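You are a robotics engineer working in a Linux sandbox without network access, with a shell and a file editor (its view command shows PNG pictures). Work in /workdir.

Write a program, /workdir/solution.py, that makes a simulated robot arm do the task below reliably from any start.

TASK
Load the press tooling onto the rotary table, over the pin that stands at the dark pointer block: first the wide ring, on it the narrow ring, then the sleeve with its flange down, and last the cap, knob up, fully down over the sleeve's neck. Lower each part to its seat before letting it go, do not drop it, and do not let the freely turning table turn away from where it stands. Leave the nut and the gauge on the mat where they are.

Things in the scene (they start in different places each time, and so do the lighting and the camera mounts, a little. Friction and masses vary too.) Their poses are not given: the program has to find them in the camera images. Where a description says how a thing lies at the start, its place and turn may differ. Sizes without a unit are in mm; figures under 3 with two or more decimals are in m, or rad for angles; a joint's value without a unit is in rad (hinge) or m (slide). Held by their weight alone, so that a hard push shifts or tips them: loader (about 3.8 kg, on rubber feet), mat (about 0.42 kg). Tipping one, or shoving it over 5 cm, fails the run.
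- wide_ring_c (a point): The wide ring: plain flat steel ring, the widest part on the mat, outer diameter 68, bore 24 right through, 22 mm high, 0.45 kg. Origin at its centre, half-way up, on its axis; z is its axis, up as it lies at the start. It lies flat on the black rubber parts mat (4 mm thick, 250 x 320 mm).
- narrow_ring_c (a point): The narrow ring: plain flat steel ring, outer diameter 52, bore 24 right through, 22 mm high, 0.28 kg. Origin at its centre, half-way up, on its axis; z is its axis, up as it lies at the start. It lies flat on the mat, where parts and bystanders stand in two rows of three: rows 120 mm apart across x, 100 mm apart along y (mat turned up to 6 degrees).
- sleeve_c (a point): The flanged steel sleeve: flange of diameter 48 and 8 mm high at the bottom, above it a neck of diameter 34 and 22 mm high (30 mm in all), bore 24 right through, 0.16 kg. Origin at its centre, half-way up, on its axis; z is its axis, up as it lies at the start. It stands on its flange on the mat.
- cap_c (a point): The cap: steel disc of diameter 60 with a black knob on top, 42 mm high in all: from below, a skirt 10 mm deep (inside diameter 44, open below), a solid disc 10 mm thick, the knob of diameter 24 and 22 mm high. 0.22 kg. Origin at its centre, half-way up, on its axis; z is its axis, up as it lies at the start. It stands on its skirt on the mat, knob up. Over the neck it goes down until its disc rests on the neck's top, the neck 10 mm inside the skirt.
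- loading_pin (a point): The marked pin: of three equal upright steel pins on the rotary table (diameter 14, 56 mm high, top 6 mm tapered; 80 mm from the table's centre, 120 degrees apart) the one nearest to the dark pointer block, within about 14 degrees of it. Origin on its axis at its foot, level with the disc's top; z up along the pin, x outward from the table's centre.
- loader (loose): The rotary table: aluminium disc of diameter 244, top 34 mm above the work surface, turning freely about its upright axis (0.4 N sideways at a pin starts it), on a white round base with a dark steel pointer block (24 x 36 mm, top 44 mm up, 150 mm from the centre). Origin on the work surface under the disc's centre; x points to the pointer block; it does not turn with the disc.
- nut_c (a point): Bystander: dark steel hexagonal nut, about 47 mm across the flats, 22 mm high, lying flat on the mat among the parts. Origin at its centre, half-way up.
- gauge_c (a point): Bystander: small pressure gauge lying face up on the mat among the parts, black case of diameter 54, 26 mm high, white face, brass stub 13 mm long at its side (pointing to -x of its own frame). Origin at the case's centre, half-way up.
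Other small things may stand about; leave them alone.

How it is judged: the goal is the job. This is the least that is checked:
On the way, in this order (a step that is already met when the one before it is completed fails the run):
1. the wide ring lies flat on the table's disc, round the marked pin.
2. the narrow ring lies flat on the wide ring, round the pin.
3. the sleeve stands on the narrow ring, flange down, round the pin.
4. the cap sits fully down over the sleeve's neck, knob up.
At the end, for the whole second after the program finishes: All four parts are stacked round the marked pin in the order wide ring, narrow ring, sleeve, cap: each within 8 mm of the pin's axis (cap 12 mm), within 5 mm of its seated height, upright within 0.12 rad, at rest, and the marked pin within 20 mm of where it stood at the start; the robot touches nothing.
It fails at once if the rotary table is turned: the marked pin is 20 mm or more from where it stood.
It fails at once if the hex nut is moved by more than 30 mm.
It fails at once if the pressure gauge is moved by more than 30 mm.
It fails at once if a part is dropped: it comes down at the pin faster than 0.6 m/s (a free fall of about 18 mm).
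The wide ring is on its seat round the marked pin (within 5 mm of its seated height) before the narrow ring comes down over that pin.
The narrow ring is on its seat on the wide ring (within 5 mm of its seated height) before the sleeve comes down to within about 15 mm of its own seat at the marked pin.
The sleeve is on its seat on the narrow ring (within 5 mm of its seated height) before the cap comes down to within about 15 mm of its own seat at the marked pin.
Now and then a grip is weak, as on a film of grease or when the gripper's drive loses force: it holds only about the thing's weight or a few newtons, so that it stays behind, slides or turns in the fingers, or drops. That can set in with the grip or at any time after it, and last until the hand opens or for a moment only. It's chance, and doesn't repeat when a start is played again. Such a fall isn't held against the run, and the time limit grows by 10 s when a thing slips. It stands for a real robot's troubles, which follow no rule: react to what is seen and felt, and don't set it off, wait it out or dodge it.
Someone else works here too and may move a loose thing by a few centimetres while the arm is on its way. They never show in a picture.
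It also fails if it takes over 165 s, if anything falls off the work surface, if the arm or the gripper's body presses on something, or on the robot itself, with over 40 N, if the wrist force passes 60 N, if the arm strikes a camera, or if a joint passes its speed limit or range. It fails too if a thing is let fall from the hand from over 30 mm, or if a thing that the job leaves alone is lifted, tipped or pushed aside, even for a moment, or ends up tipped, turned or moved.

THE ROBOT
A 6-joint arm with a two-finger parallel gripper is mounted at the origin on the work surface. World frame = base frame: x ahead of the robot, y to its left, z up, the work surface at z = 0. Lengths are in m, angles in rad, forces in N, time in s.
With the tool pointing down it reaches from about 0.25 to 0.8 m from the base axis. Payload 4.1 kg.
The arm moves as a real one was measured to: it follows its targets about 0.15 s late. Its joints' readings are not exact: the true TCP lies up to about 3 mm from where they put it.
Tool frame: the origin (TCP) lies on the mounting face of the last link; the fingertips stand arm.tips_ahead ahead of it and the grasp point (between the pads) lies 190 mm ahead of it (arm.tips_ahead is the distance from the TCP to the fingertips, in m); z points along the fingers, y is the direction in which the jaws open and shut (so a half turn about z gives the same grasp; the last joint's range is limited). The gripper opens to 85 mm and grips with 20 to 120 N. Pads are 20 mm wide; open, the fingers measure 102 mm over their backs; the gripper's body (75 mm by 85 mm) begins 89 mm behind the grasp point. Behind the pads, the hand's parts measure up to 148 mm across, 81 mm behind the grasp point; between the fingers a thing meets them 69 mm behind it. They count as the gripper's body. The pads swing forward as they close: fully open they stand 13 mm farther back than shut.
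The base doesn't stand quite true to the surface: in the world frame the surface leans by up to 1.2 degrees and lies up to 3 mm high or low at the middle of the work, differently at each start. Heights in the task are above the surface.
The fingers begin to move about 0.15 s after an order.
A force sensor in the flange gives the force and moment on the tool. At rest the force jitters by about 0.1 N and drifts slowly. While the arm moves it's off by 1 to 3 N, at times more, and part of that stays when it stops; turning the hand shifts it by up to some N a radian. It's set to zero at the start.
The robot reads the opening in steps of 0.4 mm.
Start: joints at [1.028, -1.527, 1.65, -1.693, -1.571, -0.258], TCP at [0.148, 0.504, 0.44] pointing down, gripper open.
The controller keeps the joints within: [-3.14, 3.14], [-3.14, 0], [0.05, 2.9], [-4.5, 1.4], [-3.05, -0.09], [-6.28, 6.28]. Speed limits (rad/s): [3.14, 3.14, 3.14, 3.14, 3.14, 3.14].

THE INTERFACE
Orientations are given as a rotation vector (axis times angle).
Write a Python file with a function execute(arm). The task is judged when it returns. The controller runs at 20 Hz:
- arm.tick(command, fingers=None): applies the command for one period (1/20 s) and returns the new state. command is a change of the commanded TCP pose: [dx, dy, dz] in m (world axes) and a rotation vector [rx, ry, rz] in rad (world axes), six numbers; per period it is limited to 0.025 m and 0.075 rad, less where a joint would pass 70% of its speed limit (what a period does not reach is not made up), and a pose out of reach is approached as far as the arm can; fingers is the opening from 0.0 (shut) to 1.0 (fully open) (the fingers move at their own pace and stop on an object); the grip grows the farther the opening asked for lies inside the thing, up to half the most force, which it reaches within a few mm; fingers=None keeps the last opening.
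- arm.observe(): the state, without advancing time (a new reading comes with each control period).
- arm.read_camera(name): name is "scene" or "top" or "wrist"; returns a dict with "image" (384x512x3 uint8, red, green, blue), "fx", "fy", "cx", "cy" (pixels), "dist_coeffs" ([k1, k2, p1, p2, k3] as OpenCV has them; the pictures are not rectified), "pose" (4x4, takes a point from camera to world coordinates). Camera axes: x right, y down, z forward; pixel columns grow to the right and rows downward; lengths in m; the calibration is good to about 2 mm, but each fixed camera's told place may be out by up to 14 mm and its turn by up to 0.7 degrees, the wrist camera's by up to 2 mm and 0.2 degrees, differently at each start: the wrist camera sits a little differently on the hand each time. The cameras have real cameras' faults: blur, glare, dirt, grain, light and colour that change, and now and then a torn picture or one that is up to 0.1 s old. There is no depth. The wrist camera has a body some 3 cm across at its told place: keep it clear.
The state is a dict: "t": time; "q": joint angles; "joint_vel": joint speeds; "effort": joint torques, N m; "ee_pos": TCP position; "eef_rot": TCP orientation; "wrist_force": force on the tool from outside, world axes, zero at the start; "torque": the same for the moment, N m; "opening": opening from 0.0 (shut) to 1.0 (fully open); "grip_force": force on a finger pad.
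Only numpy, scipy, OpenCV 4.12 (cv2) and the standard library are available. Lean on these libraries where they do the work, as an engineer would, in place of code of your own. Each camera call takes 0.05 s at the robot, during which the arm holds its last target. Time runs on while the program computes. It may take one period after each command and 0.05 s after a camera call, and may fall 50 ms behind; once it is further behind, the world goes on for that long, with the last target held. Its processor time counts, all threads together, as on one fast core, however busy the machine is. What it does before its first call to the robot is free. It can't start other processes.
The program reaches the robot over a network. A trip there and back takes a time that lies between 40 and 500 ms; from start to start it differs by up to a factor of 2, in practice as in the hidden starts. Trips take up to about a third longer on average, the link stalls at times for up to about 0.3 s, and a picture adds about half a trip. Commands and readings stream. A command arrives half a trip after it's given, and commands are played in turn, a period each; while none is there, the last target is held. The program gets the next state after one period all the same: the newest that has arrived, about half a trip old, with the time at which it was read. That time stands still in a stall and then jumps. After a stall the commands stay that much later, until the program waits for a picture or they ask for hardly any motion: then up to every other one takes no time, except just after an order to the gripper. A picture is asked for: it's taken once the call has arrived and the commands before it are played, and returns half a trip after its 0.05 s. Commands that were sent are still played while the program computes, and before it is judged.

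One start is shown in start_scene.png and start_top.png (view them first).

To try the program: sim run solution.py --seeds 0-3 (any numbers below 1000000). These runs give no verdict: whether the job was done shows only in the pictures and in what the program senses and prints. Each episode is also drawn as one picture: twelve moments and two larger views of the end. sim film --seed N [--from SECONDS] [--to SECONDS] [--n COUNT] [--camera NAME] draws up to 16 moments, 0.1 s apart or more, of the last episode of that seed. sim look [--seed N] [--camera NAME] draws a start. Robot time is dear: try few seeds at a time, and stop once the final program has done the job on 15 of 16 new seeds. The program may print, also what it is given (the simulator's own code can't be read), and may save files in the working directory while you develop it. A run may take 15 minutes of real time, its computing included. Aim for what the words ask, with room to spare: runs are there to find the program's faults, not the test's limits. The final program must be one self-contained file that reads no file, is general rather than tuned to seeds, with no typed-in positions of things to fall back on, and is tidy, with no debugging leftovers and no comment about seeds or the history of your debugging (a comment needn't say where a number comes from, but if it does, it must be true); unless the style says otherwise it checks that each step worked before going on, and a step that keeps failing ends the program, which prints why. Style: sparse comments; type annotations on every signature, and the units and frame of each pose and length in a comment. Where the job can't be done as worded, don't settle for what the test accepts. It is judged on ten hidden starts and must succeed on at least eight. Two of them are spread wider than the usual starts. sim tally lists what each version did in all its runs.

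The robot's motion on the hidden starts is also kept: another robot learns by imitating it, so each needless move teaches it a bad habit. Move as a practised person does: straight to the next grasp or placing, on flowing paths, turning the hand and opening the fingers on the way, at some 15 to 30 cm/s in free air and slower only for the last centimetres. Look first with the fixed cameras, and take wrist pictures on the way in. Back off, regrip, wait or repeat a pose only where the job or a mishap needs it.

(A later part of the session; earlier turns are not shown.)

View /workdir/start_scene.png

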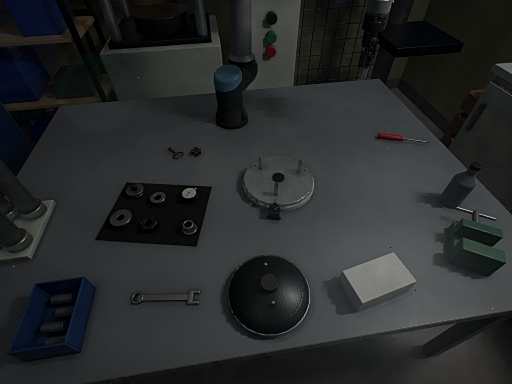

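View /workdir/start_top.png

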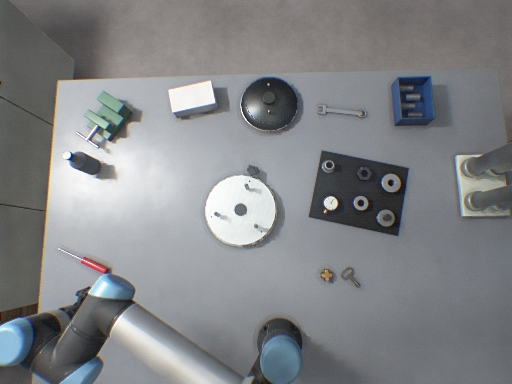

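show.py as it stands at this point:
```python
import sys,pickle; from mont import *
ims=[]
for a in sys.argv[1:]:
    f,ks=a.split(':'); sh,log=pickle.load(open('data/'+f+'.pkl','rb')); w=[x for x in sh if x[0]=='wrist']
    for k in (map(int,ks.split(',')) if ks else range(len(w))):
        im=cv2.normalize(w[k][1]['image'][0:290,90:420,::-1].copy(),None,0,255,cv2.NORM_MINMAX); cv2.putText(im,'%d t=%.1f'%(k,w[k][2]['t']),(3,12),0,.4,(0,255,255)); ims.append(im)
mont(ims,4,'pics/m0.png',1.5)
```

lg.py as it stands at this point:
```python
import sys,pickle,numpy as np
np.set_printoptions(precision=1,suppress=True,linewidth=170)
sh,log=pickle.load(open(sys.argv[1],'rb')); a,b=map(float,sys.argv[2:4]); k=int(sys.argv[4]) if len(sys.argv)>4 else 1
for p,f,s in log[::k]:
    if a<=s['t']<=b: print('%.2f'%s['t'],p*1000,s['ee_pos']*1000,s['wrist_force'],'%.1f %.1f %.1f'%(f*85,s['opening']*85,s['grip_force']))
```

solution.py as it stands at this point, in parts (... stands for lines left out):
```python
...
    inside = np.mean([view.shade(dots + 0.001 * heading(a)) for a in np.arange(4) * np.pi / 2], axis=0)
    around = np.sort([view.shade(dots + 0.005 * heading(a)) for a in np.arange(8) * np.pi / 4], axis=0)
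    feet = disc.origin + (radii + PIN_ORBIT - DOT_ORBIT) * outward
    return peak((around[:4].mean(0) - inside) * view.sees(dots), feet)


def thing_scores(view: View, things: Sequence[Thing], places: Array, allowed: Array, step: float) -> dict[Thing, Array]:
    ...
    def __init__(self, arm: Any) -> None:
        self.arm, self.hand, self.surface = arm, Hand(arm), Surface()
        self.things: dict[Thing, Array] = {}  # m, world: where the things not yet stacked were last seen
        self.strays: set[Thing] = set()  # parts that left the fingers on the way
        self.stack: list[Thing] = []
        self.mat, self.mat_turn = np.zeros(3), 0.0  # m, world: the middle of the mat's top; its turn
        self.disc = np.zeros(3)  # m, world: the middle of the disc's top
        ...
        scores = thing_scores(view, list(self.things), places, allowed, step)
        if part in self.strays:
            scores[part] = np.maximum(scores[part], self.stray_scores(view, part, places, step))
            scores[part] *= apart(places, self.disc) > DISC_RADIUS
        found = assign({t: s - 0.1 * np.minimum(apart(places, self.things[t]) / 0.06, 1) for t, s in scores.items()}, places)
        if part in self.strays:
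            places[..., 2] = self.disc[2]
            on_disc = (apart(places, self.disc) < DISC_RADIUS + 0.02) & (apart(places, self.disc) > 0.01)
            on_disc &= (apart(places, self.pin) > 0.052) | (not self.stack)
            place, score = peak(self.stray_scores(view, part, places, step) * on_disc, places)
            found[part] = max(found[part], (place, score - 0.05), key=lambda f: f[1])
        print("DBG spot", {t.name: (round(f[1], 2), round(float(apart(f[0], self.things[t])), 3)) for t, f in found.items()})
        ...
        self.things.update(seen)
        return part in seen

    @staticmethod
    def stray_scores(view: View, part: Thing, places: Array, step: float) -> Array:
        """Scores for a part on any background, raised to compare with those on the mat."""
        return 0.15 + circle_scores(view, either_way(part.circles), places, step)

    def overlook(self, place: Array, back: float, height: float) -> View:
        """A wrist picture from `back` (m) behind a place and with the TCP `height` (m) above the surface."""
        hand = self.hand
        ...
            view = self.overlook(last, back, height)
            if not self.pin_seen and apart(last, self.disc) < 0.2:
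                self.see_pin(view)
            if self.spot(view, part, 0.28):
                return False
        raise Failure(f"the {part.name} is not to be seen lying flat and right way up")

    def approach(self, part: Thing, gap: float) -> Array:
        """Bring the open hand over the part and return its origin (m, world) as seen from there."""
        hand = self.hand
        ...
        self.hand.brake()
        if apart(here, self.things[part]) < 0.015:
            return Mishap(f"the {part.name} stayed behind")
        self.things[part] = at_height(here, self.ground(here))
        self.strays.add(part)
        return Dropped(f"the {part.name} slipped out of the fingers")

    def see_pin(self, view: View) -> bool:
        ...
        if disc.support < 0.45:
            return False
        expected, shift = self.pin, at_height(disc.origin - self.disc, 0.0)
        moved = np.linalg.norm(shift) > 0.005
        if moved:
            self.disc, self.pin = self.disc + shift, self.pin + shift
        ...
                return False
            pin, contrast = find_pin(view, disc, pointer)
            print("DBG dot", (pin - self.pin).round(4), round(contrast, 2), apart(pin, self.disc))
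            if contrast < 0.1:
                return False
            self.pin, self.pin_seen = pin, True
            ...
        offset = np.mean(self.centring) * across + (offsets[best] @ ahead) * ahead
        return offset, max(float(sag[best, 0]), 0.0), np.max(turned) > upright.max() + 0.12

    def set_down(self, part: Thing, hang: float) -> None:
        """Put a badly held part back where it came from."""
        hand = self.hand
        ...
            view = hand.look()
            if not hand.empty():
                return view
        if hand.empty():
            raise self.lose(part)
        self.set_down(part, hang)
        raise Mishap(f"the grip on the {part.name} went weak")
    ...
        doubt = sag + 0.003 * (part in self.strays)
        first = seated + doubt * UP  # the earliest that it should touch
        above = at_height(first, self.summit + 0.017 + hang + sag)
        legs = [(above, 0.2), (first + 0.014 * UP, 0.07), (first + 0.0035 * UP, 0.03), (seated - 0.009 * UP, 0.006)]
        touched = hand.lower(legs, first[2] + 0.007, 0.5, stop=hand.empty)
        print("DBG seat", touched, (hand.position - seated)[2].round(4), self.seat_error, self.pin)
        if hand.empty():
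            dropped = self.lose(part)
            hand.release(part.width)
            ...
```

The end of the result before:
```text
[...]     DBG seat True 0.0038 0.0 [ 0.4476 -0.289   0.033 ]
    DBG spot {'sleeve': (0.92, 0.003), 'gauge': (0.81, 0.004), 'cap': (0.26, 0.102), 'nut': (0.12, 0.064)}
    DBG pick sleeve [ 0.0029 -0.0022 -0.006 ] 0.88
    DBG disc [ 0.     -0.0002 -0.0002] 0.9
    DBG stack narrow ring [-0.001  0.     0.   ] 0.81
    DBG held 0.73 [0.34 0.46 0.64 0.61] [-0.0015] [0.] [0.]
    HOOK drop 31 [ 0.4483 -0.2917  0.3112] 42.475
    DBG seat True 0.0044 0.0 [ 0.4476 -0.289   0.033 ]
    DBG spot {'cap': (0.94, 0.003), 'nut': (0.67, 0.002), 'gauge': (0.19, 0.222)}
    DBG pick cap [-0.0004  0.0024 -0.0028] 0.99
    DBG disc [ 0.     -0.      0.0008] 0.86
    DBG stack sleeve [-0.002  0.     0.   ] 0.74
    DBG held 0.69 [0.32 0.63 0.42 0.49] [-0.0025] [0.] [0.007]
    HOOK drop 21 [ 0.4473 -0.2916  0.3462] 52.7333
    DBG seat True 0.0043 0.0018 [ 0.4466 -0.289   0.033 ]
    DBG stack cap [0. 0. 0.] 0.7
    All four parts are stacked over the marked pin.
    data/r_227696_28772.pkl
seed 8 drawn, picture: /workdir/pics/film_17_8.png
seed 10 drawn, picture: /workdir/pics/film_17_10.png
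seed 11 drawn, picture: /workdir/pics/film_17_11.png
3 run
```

```bash
cd /workdir; python show.py r_227618_28771:2,3 r_227761_28770:2,3,13,14,16,17,18,19,21,22,24,25 r_227696_28772:2,3;  python lg.py data/r_227696_28772.pkl 10.8 13 2; python lg.py data/r_227761_28770.pkl 25.9 27 2;  python lg.py data/r_227761_28770.pkl 49.6 50.7 2
```

View /workdir/pics/m0.png

```text
10.81 [ 444.2 -289.9  277.9] [ 445.4 -288.5  303.5] [ 2.7  3.8 -4.1] 65.0 65.4 34.0
10.90 [ 444.2 -289.9  270.9] [ 444.5 -289.5  297.5] [ 3.1  4.7 -4.2] 65.0 65.4 34.0
10.99 [ 444.2 -289.9  264. ] [ 444.3 -289.8  291.2] [ 4.2  4.4 -3.7] 65.0 65.4 34.0
11.10 [ 444.2 -289.9  257.8] [ 444.2 -289.9  283.5] [ 2.9  4.  -4. ] 65.0 65.4 34.0
11.20 [ 444.2 -289.9  253. ] [ 444.2 -289.9  276.6] [ 3.3  3.9 -3.8] 65.0 65.4 34.0
11.31 [ 444.2 -289.9  249.5] [ 444.2 -289.9  269.1] [ 3.9  3.9 -3.9] 69.5 65.4 34.0
11.40 [ 444.2 -289.9  246.6] [ 444.2 -289.9  262.9] [ 2.9  3.7 -4. ] 69.5 65.4 34.0
11.50 [ 444.2 -289.9  244.5] [ 444.2 -289.9  257.1] [ 3.1  4.4 -3.9] 69.5 65.4 34.0
11.60 [ 444.2 -289.9  243.2] [ 444.2 -289.9  252.6] [ 3.2  4.2 -3.4] 65.0 66.2 26.4
11.71 [ 444.2 -289.9  242.5] [ 444.2 -289.9  248.9] [ 4.4  4.1 -0.1] 65.0 69.7 0.0
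11.79 [ 444.2 -289.9  241.9] [ 444.2 -289.9  246.7] [4.  3.7 0.5] 65.0 69.7 0.0
11.89 [ 444.2 -289.9  246.8] [ 444.2 -289.9  244.7] [3.2 3.9 0.4] 65.0 69.7 0.0
12.00 [ 444.2 -289.9  248.5] [ 444.5 -290.2  244.7] [ 2.2  5.8 26.2] 65.0 65.8 30.8
12.11 [ 444.2 -289.9  254.6] [ 444.6 -290.3  244.7] [ 3.4  4.5 26.6] 65.0 65.8 30.8
12.21 [ 444.2 -289.9  266.5] [ 444.2 -289.9  245.4] [ 3.2  4.5 -4.2] 65.0 65.4 29.9
12.31 [ 444.3 -289.8  282.7] [ 444.1 -289.8  246.7] [ 3.8  3.3 -4.3] 65.0 65.4 29.9
12.38 [ 446.1 -288.   299.1] [ 444.1 -289.8  249.1] [ 3.2  4.  -4.4] 65.0 65.4 29.9
12.50 [ 452.6 -281.6  311.6] [ 444.1 -289.9  257.3] [ 2.9  3.  -4.7] 65.0 65.4 29.9
12.60 [ 465.6 -268.8  318.7] [ 444.3 -289.9  269.7] [ 3.3  3.  -3.7] 65.0 65.4 29.9
12.69 [ 483.4 -251.2  321.6] [ 444.9 -289.4  283.8] [ 3.1  2.6 -4.9] 65.0 65.4 29.9
12.79 [ 503.1 -231.8  322.9] [ 447.8 -286.6  298.7] [ 3.7  3.  -3.6] 65.0 65.4 29.9
12.89 [ 521.4 -213.8  324. ] [ 455.4 -279.2  310.2] [ 2.6  2.6 -2.1] 65.0 65.4 29.9
13.00 [ 535.1 -200.3  324.8] [ 469.8 -265.1  317.5] [ 1.2  2.2 -2.4] 65.0 65.4 29.9
25.93 [404.2 276.7 214.3] [404.2 276.8 214. ] [-4.2 12.5  4.7] 49.0 49.4 29.5
26.02 [404.2 276.7 217.9] [404.3 276.8 214. ] [-2.9 13.1  3.6] 49.0 49.4 29.5
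26.06 [404.2 276.7 226.9] [404.3 276.8 214. ] [-1.9 11.9  1.4] 49.0 49.4 26.7
26.06 [404.3 276.5 241.2] [404.3 276.8 214. ] [-1.9 11.9  1.4] 49.0 49.4 26.7
26.32 [405.2 273.7 257.2] [404.2 276.7 214.8] [-2.1 12.4 -1.6] 49.0 49.4 17.4
26.42 [408.1 264.2 270.3] [404.2 276.7 215.4] [-1.5 12.8 -1.9] 49.0 49.4 17.2
26.53 [413.7 246.3 279. ] [404.2 276.7 218.9] [-2.2 13.  -2.1] 49.0 49.4 16.1
26.62 [421.2 222.2 284.5] [404.2 276.7 225.6] [-1.8 13.4 -2.5] 49.0 49.4 14.0
26.73 [429.3 195.9 288.8] [404.5 276.2 239.3] [-2.2 12.4  0.5] 49.0 49.0 0.0
26.82 [434.9 178.  291.7] [405.6 273.  254. ] [-1.7 13.1  0.1] 49.0 49.0 0.0
26.93 [436.9 171.7 292.7] [408.4 264.1 267. ] [-3.4 12.9  0.8] 49.0 49.0 0.0
49.67 [458.5 119.1 238. ] [458.5 119.2 237.9] [-3.9 12.7  3. ] 21.0 21.4 26.8
49.77 [458.5 119.1 239.7] [458.5 119.2 238. ] [-3.1 12.4  2.6] 21.0 21.4 26.9
49.87 [458.5 119.1 245.8] [458.5 119.2 238. ] [-3.3 12.8  2.2] 21.0 21.4 26.9
49.97 [458.5 119.1 257.7] [458.5 119.2 237.9] [-2.3 12.3  0.2] 21.0 21.4 26.8
50.07 [458.8 118.1 273.7] [458.4 119.1 238.3] [-2.3 11.3 -2.2] 21.0 22.2 20.4
50.17 [460.3 112.9 290.2] [458.4 119.1 241. ] [-2.6 11.4 -1.4] 21.0 22.6 14.1
50.27 [464.  100.2 304.9] [458.5 119.1 248. ] [-2.2 12.6 -1.7] 21.0 22.6 10.9
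50.38 [469.8  80.3 317.7] [458.7 118.7 261.1] [-3. 11.  1.] 21.0 21.0 0.0
50.47 [474.   65.7 326.1] [459.4 116.7 275.1] [-1.9 10.8  0.7] 21.0 21.0 0.0
50.56 [475.4  60.7 329. ] [461.2 110.8 289.5] [-3.1 13.2 -0.2] 21.0 21.0 0.0
50.67 [475.3  61.3 328.4] [465.8  95.4 306.2] [-3.3 10.8 -0.2] 21.0 21.0 0.0
```

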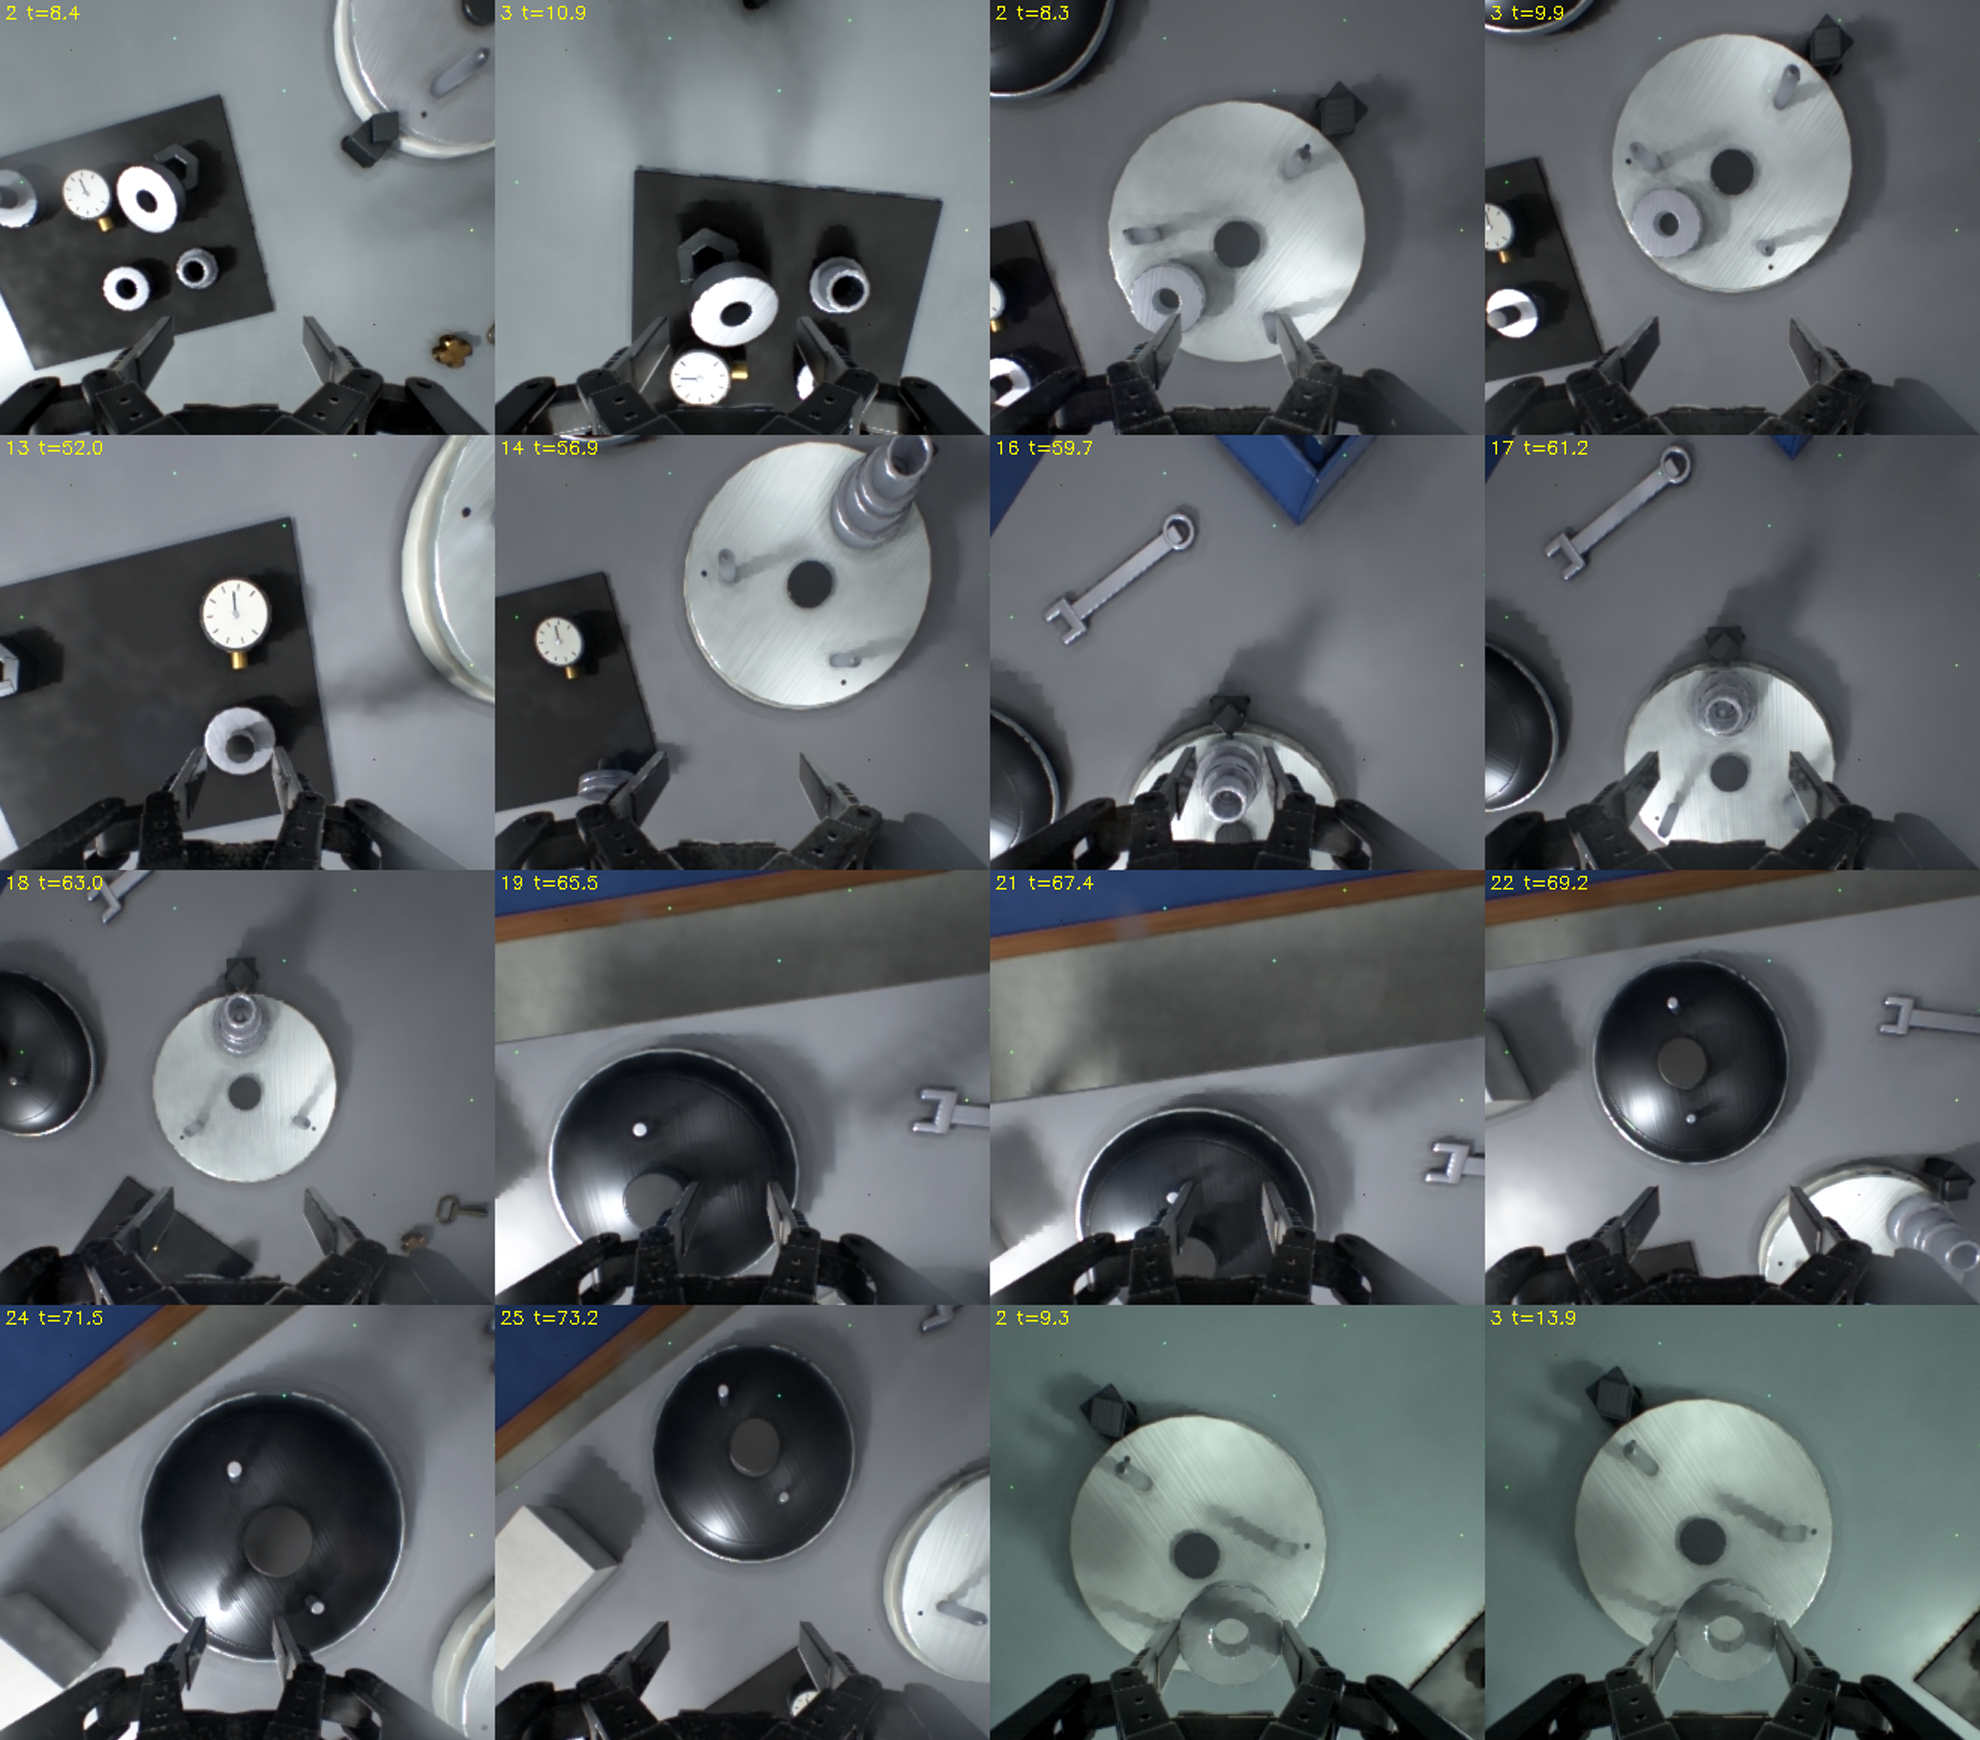

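```bash
cd /workdir; python - <<'E'
s=open('solution.py').read()
def rep(a,b,n=1):
    global s
    assert s.count(a)>=1,a
    s=s.replace(a,b)
def between(a,b,new):
    global s
    i=s.index(a); j=s.index(b,i); s=s[:i]+new+s[j:]
rep('''    return peak((around[:4].mean(0) - inside) * view.sees(dots), feet)
''','''    uncovered = np.linalg.norm(view.project(dots) - view.project(feet + PIN_HEIGHT * UP), axis=-1) > 6.5  # pixels
    return peak((around[:4].mean(0) - inside) * view.sees(dots) * uncovered, feet)
''')
rep('if contrast < 0.1:','if contrast < 0.18:')
rep('''        self.strays: set[Thing] = set()  # parts that left the fingers on the way
''','''        self.homes: dict[Thing, Array] = {}  # m, world: where each part was first grasped
        self.strays: dict[Thing, Array] = {}  # m, world: where fallen parts left the fingers
''')
rep('''        self.things[part] = at_height(here, self.ground(here))
        self.strays.add(part)
''','''        self.things[part] = self.strays[part] = at_height(here, self.ground(here))
''')
rep('''            scores[part] *= apart(places, self.disc) > DISC_RADIUS
''','''            scores[part] *= (apart(places, self.disc) > DISC_RADIUS) & (apart(places, self.strays[part]) < 0.22)
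''')
rep('''            on_disc &= (apart(places, self.pin) > 0.052) | (not self.stack)
''','')
between('    @staticmethod','    def overlook','''    def stray_scores(self, view: View, part: Thing, places: Array, step: float) -> Array:
        """Scores for a part on any background but the stack, raised to compare with those on the mat."""
        scores = 0.15 + circle_scores(view, either_way(part.circles), places, step)
        pixels = view.project(places + part.circles[0][1] * UP)
        for stacked in self.stack:
            top = self.pin + (stacked.seat + stacked.height) * UP
            middle, edge = view.project(np.array([top, top + [stacked.radius, 0, 0]]))
            scores *= np.linalg.norm(pixels - middle, axis=-1) > np.linalg.norm(edge - middle)
        return scores

''')
rep('self.spot(view, part, 0.28)','self.spot(view, part, 0.25)')
between('    def approach','    def lose','''    def approach(self, part: Thing, gap: float) -> bool:
        """Bring the open hand over the part and locate it from there; False if it lies askew."""
        hand = self.hand
        for _ in range(5):
            place = self.things[part]
            hover = at_height(place, max(place[2] + MAT_CLEARANCE, self.clearance(place)) + hand.reach(gap))
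            self.travel(hover, hand.reach(gap), self.grasp_yaw(part, gap, self.yaw), gap)
            view = hand.look()
            if not self.spot(view, part, 0.13):
                view = hand.look()
                if not self.spot(view, part, 0.24):
                    self.search(part)
                    continue
            stray = part in self.strays
            circles = either_way(part.circles) if stray else part.circles
            fit = fit_outline(view, circles, self.things[part], 1e-6 if stray else 0.015)
            shift = apart(self.things[part], place)
            print("DBG pick", part.name, (fit.origin - place).round(4), round(fit.support, 2))
            if stray and shift < 0.012 and fit.support < 0.5:
                return False
            if shift > 0.05 or fit.support < (0.7 if shift > 0.012 else 0.5):
                continue
            if not stray:
                self.surface.note(fit.origin - MAT_TOP * UP, 0.001 if part in (WIDE, NARROW) else 0.0025)
                fit = fit_outline(view, circles, at_height(fit.origin, self.surface.height(fit.origin) + MAT_TOP))
                self.homes[part] = fit.origin
            self.things[part] = fit.origin
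            return True
        raise Failure(f"the {part.name} cannot be located well enough to grasp it")

    def pick(self, part: Thing) -> float:
        """Grasp the part; returns how far its underside is below the TCP, m."""
        hand = self.hand
        gap = min(part.width + 0.022, STROKE)
        flat = self.approach(part, gap)
        origin = self.things[part]
        grasp = origin + (part.tips + hand.reach(part.width)) * UP
        legs = [(at_height(grasp, hand.position[2] - 0.012), 0.15), (grasp, 0.1) if flat else (grasp + 0.005 * UP, 0.012)]
        if hand.lower(legs, yaw=self.grasp_yaw(part, gap, hand.yaw)):
            raise Mishap(f"the fingers met something on the way down to the {part.name}")
        if not hand.grip(part.width):
            hand.release(part.width)
            raise Mishap(f"no firm grip on the {part.name}")
        hang = hand.position[2] - origin[2]
        if not flat:
            self.set_down(part, hang, self.homes[part])
            raise Mishap(f"the {part.name} lay askew")
        return hang

''')
between('    def set_down','    def seat(','''    def set_down(self, part: Thing, hang: float, place: Array) -> None:
        """Put a badly held part down with its origin at `place`."""
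        hand = self.hand
        rest = place + hang * UP
        if apart(hand.position, rest) > 0.005:
            if not self.travel(rest + MAT_CLEARANCE * UP, hang, hand.yaw, stop=hand.empty):
                raise self.lose(part)
        slow = at_height(rest, min(hand.position[2], rest[2] + 0.02))
        hand.lower([(slow, 0.08), (rest - 0.002 * UP, 0.008)], slow[2] + 0.003, stop=hand.empty)
        hand.release(part.width)
        self.things[part] = place
        if apart(place, self.homes[part]) < 0.005:
            self.strays.pop(part, None)

    def carry(self, part: Thing, hang: float, source: Array, aside: float) -> View:
        """Carry the part to where the wrist camera sees the pin past it, or `aside` (m) from there, and look."""
        hand = self.hand
        course = self.yaw + np.clip(wrap(bearing(self.pin - source) - self.yaw), -0.5, 0.5)
        # Far enough back to show the disc's hub, but not so far that the pin covers its dot.
        back = np.clip(0.045 + (self.pin - self.disc) @ heading(course), 0.075, 0.098)
        watch = self.pin - back * heading(course) + aside * heading(course + np.pi / 2)
        firmest = 0.0

        def slipping() -> bool:
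            nonlocal firmest
            firmest = max(firmest, hand.state["grip_force"])
            lifting_off = hand.position[2] - hang - self.things[part][2] < 0.025
            return hand.empty() or (lifting_off and hand.state["grip_force"] < 0.6 * firmest)

        if self.travel(at_height(watch, self.summit + 0.028 + hang), hang, self.yaw, stop=slipping):
            view = hand.look()
            if not hand.empty():
                return view
        if hand.empty():
            raise self.lose(part)
        self.set_down(part, hang, self.things[part])
        raise Mishap(f"the grip on the {part.name} went weak")

''')
between('''        if hand.empty():
            dropped''','    def load(','''        if not hand.holding():
            dropped = self.lose(part)
            hand.release(part.width)
            raise dropped
        # A part that has slid touches early, but one caught on the pin or the neck touches earlier still.
        caught = self.summit - self.disc[2] - part.seat
        if not touched or hand.position[2] - first[2] > min(0.02, caught - 0.004):
            return False
        if not doubt:
            self.seat_error += 0.6 * np.clip(hand.position[2] - seated[2], -0.005, 0.003)
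        return True

    def place(self, part: Thing, hang: float) -> None:
        """Carry the part, its underside `hang` (m) below the TCP, to its seat and let it go."""
        source = self.hand.position
        for aside in (0.0, 0.015, -0.015, 0.03, -0.03):  # m
            view = self.carry(part, hang, source, aside)
            if not self.see_pin(view):
                continue
            offset, sag, turned = self.see_held(view, part, hang)
            if turned:
                self.set_down(part, hang, self.homes[part])
                raise Mishap(f"the {part.name} turned in the fingers")
            if self.seat(part, hang, offset, sag):
                self.hand.release(part.width)
                return
            print(f"The {part.name} did not meet its seat where expected; looking again.")
        self.set_down(part, hang, self.homes[part])
        raise Failure(f"the {part.name} cannot be seated: the pin or the stack is not seen, or something is in the way")

''')
rep('moved = np.linalg.norm(shift) > 0.005','moved = np.linalg.norm(shift) > 0.007')
rep('(seated - 0.009 * UP, 0.006)','(seated - 0.011 * UP, 0.006)')
open('solution.py','w').write(s)
E
cat solution.py wrap.txt > dev.py; sim run dev.py --seeds 12-17 | grep -v "DBG spot\|DBG top" | cut -c1-150
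```

```text
seed 12: ran (43.52 s, 0.39 s of it while the program computed)
  peaks (forces smoothed over 0.04 s; joint_speed as a share of its limit): {'wrist_N': 16.63, 'joint_speed': 0.23}
  printed:
    DBG pick wide ring [ 0.0021 -0.0107  0.0073] 0.99
    DBG disc [0.0001 0.0015 0.0029] 0.91
    DBG dot [ 0.013  -0.0116  0.0021] 0.69 0.0799957397153262
    DBG held 0.67 [0.3  0.45 0.61 0.57] [-0.002] [0.] [-0.001]
    DBG seat True -0.0002 0.0 [0.5579 0.2452 0.0361]
    DBG pick narrow ring [-0.0002 -0.0026  0.0017] 1.0
    DBG disc [-0.0001  0.0001 -0.0001] 0.89
    DBG stack wide ring [-0.001  0.002  0.   ] 0.76
    DBG held 0.68 [0.41 0.45 0.65 0.6 ] [-0.0025] [0.] [0.]
    DBG seat True -0.0005 -0.00011954131602954776 [0.5579 0.2452 0.0361]
    DBG pick sleeve [ 0.0009 -0.0036  0.0043] 0.9
    DBG disc [ 0.0001  0.0001 -0.0001] 0.84
    DBG stack narrow ring [0.    0.001 0.   ] 0.82
    DBG held 0.63 [0.37 0.46 0.6  0.57] [-0.001] [0.] [0.002]
    DBG seat True -0.0002 -0.00042641978338917583 [0.5579 0.2452 0.0361]
    DBG pick cap [ 0.0013 -0.0031  0.0044] 0.86
    DBG disc [ 0. -0.  0.] 0.85
    DBG stack sleeve [0.    0.002 0.   ] 0.63
    DBG held 0.74 [0.41 0.61 0.61 0.49] [-0.002] [0.] [0.003]
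    DBG seat True -0.0007 -0.0005688700708164185 [0.5579 0.2462 0.0361]
    DBG stack cap [0.    0.001 0.   ] 0.68
    All four parts are stacked over the marked pin.
    data/r_227922_682.pkl
seed 13: ran (44.67 s, 0.38 s of it while the program computed)
  peaks (forces smoothed over 0.04 s; joint_speed as a share of its limit): {'wrist_N': 31.57, 'joint_speed': 0.28}
  printed:
    DBG pick wide ring [-0.0112 -0.0123 -0.0001] 0.99
    DBG disc [-0.0007 -0.0013  0.0024] 0.88
    DBG dot [ 0.0016 -0.0104  0.0024] 0.65 0.07949999664785157
    DBG held 0.66 [0.23 0.47 0.58 0.48] [-0.0015] [0.] [-0.001]
    DBG seat True -0.0017 0.0 [0.5464 0.2025 0.0364]
    DBG pick narrow ring [-0.0003 -0.0013 -0.001 ] 0.99
    DBG disc [ 0.0001  0.0001 -0.0001] 0.85
    DBG stack wide ring [ 0.003 -0.001  0.   ] 0.66
    DBG held 0.7 [0.41 0.54 0.69 0.61] [-0.0035] [0.] [0.001]
    DBG seat True -0.0003 -0.0010329226953305736 [0.5464 0.2025 0.0364]
    DBG pick sleeve [-0.0015 -0.0016 -0.0009] 0.88
    DBG disc [-0.  0. -0.] 0.87
    DBG stack narrow ring [0.002 0.    0.   ] 0.79
    DBG held 0.65 [0.35 0.45 0.6  0.48] [-0.0015] [0.] [0.]
    DBG seat True 0.0007 -0.0012313454594225393 [0.5464 0.2025 0.0364]
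    DBG pick cap [-0.0001 -0.0015 -0.0036] 0.96
    DBG disc [0.0001 0.0002 0.0001] 0.86
    DBG stack sleeve [0.001 0.001 0.   ] 0.66
    DBG held 0.65 [0.18 0.39 0.52 0.34] [-0.0025] [0.] [0.001]
    DBG seat True -0.0004 -0.0008131374000102665 [0.5469 0.203  0.0364]
    DBG stack cap [0.001 0.    0.   ] 0.62
    All four parts are stacked over the marked pin.
    data/r_227925_684.pkl
seed 14: ran (53.63 s, 0.67 s of it while the program computed)
  peaks (forces smoothed over 0.04 s; joint_speed as a share of its limit): {'wrist_N': 14.49, 'joint_speed': 0.31}
  printed:
    DBG pick wide ring [ 0.0005 -0.0158  0.0031] 0.98
    Mishap at 9.1 s: the grip on the wide ring went weak.
    DBG pick wide ring [ 0.0017 -0.0005  0.0005] 0.99
    DBG disc [ 0.0054 -0.0006  0.0004] 0.76
    DBG dot [ 0.0079 -0.0021  0.0013] 0.61 0.07899507531328803
    DBG held 0.56 [0.25 0.4  0.51 0.48] [-0.0025] [0.] [0.002]
    DBG seat True -0.0017 0.0 [0.534  0.2622 0.0353]
    DBG pick narrow ring [ 0.0012 -0.0003  0.0006] 1.0
    DBG disc [-0.0001  0.0004 -0.0001] 0.77
    DBG stack wide ring [-0.001  0.002  0.   ] 0.76
    DBG held 0.55 [0.32 0.36 0.5  0.52] [-0.002] [0.] [0.]
    DBG seat True -0.0004 -0.0010059242884931485 [0.534  0.2622 0.0353]
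    DBG pick sleeve [ 0.0003 -0.0019 -0.0014] 0.93
    DBG disc [0.0006 0.0004 0.0008] 0.78
    DBG stack narrow ring [0.001 0.    0.   ] 0.8
    DBG held 0.63 [0.33 0.4  0.6  0.62] [-0.0015] [0.] [0.001]
    DBG seat True -0.0008 -0.0012555202794605257 [0.534  0.2622 0.0353]
    DBG pick cap [-0.0008 -0.0028  0.0024] 0.93
    DBG disc [0.0012 0.0009 0.0018] 0.8
    DBG stack sleeve [0.    0.001 0.   ] 0.66
    DBG held 0.69 [0.3  0.48 0.52 0.44] [-0.0015] [0.] [-0.003]
    DBG seat True -0.0014 -0.0017153863634016995 [0.534  0.2627 0.0353]
    DBG stack cap [0.    0.001 0.   ] 0.62
    All four parts are stacked over the marked pin.
    data/r_227931_686.pkl
seed 15: ran (43.98 s, 0.67 s of it while the program computed)
  peaks (forces smoothed over 0.04 s; joint_speed as a share of its limit): {'wrist_N': 17.53, 'joint_speed': 0.35}
  printed:
    DBG pick wide ring [ 0.001  -0.0056  0.0016] 0.99
    DBG disc [-0.0038 -0.0027 -0.0032] 0.86
    DBG dot [ 0.0171  0.014  -0.0028] 0.73 0.07949895640822913
    DBG held 0.66 [0.31 0.39 0.57 0.51] [0.0015] [0.] [-0.003]
    DBG seat True -0.0018 0.0 [ 0.4976 -0.2036  0.0312]
    DBG pick narrow ring [-0.0018  0.0006 -0.0013] 1.0
    DBG disc [0.0012 0.0009 0.0006] 0.78
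    DBG stack wide ring [ 0.001 -0.001  0.   ] 0.74
    DBG held 0.73 [0.36 0.46 0.62 0.55] [0.001] [0.] [-0.002]
    DBG seat True -0.0019 -0.001053807452876082 [ 0.4976 -0.2036  0.0312]
    DBG pick sleeve [-0.0018  0.0022 -0.0027] 0.88
    DBG disc [0.0013 0.0007 0.0005] 0.81
    DBG stack narrow ring [ 0.    -0.001  0.   ] 0.86
    DBG held 0.71 [0.32 0.47 0.6  0.6 ] [0.0005] [0.] [-0.001]
    DBG seat True 0.0006 -0.0021810589489013764 [ 0.4976 -0.2036  0.0312]
    DBG pick cap [0.0002 0.0011 0.0011] 0.91
    DBG disc [0.0013 0.0008 0.0008] 0.82
    DBG stack sleeve [0.001 0.    0.   ] 0.71
    DBG held 0.76 [0.33 0.48 0.58 0.48] [0.001] [0.] [-0.002]
    DBG seat True -0.003 -0.001831719745696797 [ 0.4981 -0.2036  0.0312]
    DBG stack cap [ 0.002 -0.001  0.   ] 0.7
    All four parts are stacked over the marked pin.
    data/r_227916_688.pkl
seed 16: ran (45.93 s, 0.6 s of it while the program computed)
  peaks (forces smoothed over 0.04 s; joint_speed as a share of its limit): {'wrist_N': 22.32, 'joint_speed': 0.29}
  printed:
    DBG pick wide ring [0.0085 0.01   0.0074] 0.97
    DBG disc [ 0.001  -0.0012  0.0039] 0.96
    DBG dot [ 0.0011 -0.0004  0.0037] 0.67 0.08049972781519525
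    DBG held 0.45 [0.23 0.34 0.42 0.41] [-0.001] [0.] [0.]
    DBG seat True -0.0008 0.0 [0.4115 0.1792 0.0377]
    DBG pick narrow ring [-0.0008  0.0018  0.0067] 0.97
    DBG disc [ 0.0001  0.     -0.0001] 0.87
    DBG stack wide ring [0.001 0.001 0.   ] 0.7
    DBG held 0.47 [0.28 0.28 0.44 0.42] [-0.001] [0.] [0.001]
    DBG seat True -0.0011 -0.0004886452506634497 [0.4115 0.1792 0.0377]
    DBG pick sleeve [ 0.0002 -0.0004 -0.0005] 0.83
    DBG disc [ 0.      0.0002 -0.0001] 0.85
    DBG stack narrow ring [0.001 0.    0.   ] 0.75
    DBG held 0.52 [0.28 0.35 0.59 0.6 ] [-0.001] [0.] [0.002]
    DBG seat True -0.0002 -0.001137145835294312 [0.4115 0.1792 0.0377]
    DBG pick cap [-0.0002 -0.0004  0.0041] 0.91
    DBG disc [-0.      0.0003  0.0007] 0.84
    DBG stack sleeve [0.001 0.001 0.   ] 0.65
    DBG held 0.6 [0.26 0.49 0.63 0.41] [-0.0005] [0.] [-0.001]
    DBG seat True 0.0003 -0.0012691993665558676 [0.412  0.1797 0.0377]
    DBG stack cap [0. 0. 0.] 0.66
    All four parts are stacked over the marked pin.
    data/r_227993_2865.pkl
seed 17: ran (44.91 s, 0.39 s of it while the program computed)
  peaks (forces smoothed over 0.04 s; joint_speed as a share of its limit): {'wrist_N': 15.14, 'joint_speed': 0.46}
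  printed:
    DBG pick wide ring [ 0.0152 -0.0123  0.004 ] 0.97
    DBG disc [ 0.0039 -0.0042  0.0007] 0.83
    DBG dot [ 0.0151 -0.0219  0.0013] 0.77 0.07999723728187097
    DBG held 0.68 [0.3  0.44 0.63 0.52] [-0.0015] [0.] [0.002]
    DBG seat True -0.0001 0.0 [ 0.6644 -0.1744  0.0353]
    DBG pick narrow ring [ 0.0004 -0.0013  0.0061] 1.0
    DBG disc [0.0002 0.0001 0.0003] 0.82
    DBG stack wide ring [-0.001  0.001  0.   ] 0.58
    DBG held 0.69 [0.37 0.43 0.63 0.57] [-0.0015] [0.] [0.002]
    DBG seat True -0.001 -3.1210016080579496e-05 [ 0.6644 -0.1744  0.0353]
    DBG pick sleeve [0.0011 0.     0.0003] 0.86
    DBG disc [ 0.0002  0.     -0.    ] 0.81
    DBG stack narrow ring [-0.001  0.     0.   ] 0.77
    DBG held 0.61 [0.29 0.38 0.68 0.59] [-0.002] [0.] [-0.002]
    DBG seat True 0.0001 -0.0006085776001938436 [ 0.6644 -0.1744  0.0353]
    DBG pick cap [ 0.0007  0.002  -0.003 ] 0.95
    DBG disc [0.0004 0.0001 0.0003] 0.79
    DBG stack sleeve [-0.001  0.001  0.   ] 0.65
    DBG held 0.72 [0.38 0.58 0.66 0.59] [-0.001] [0.] [0.001]
    DBG seat True 0.0001 -0.0005298540749490488 [ 0.6639 -0.1739  0.0353]
    DBG stack cap [0.001 0.    0.   ] 0.65
    All four parts are stacked over the marked pin.
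    data/r_227996_3071.pkl
seed 12 drawn, picture: /workdir/pics/film_23_12.png
seed 13 drawn, picture: /workdir/pics/film_23_13.png
seed 14 drawn, picture: /workdir/pics/film_23_14.png
seed 15 drawn, picture: /workdir/pics/film_23_15.png
seed 16 drawn, picture: /workdir/pics/film_23_16.png
seed 17 drawn, picture: /workdir/pics/film_23_17.png
6 run
```

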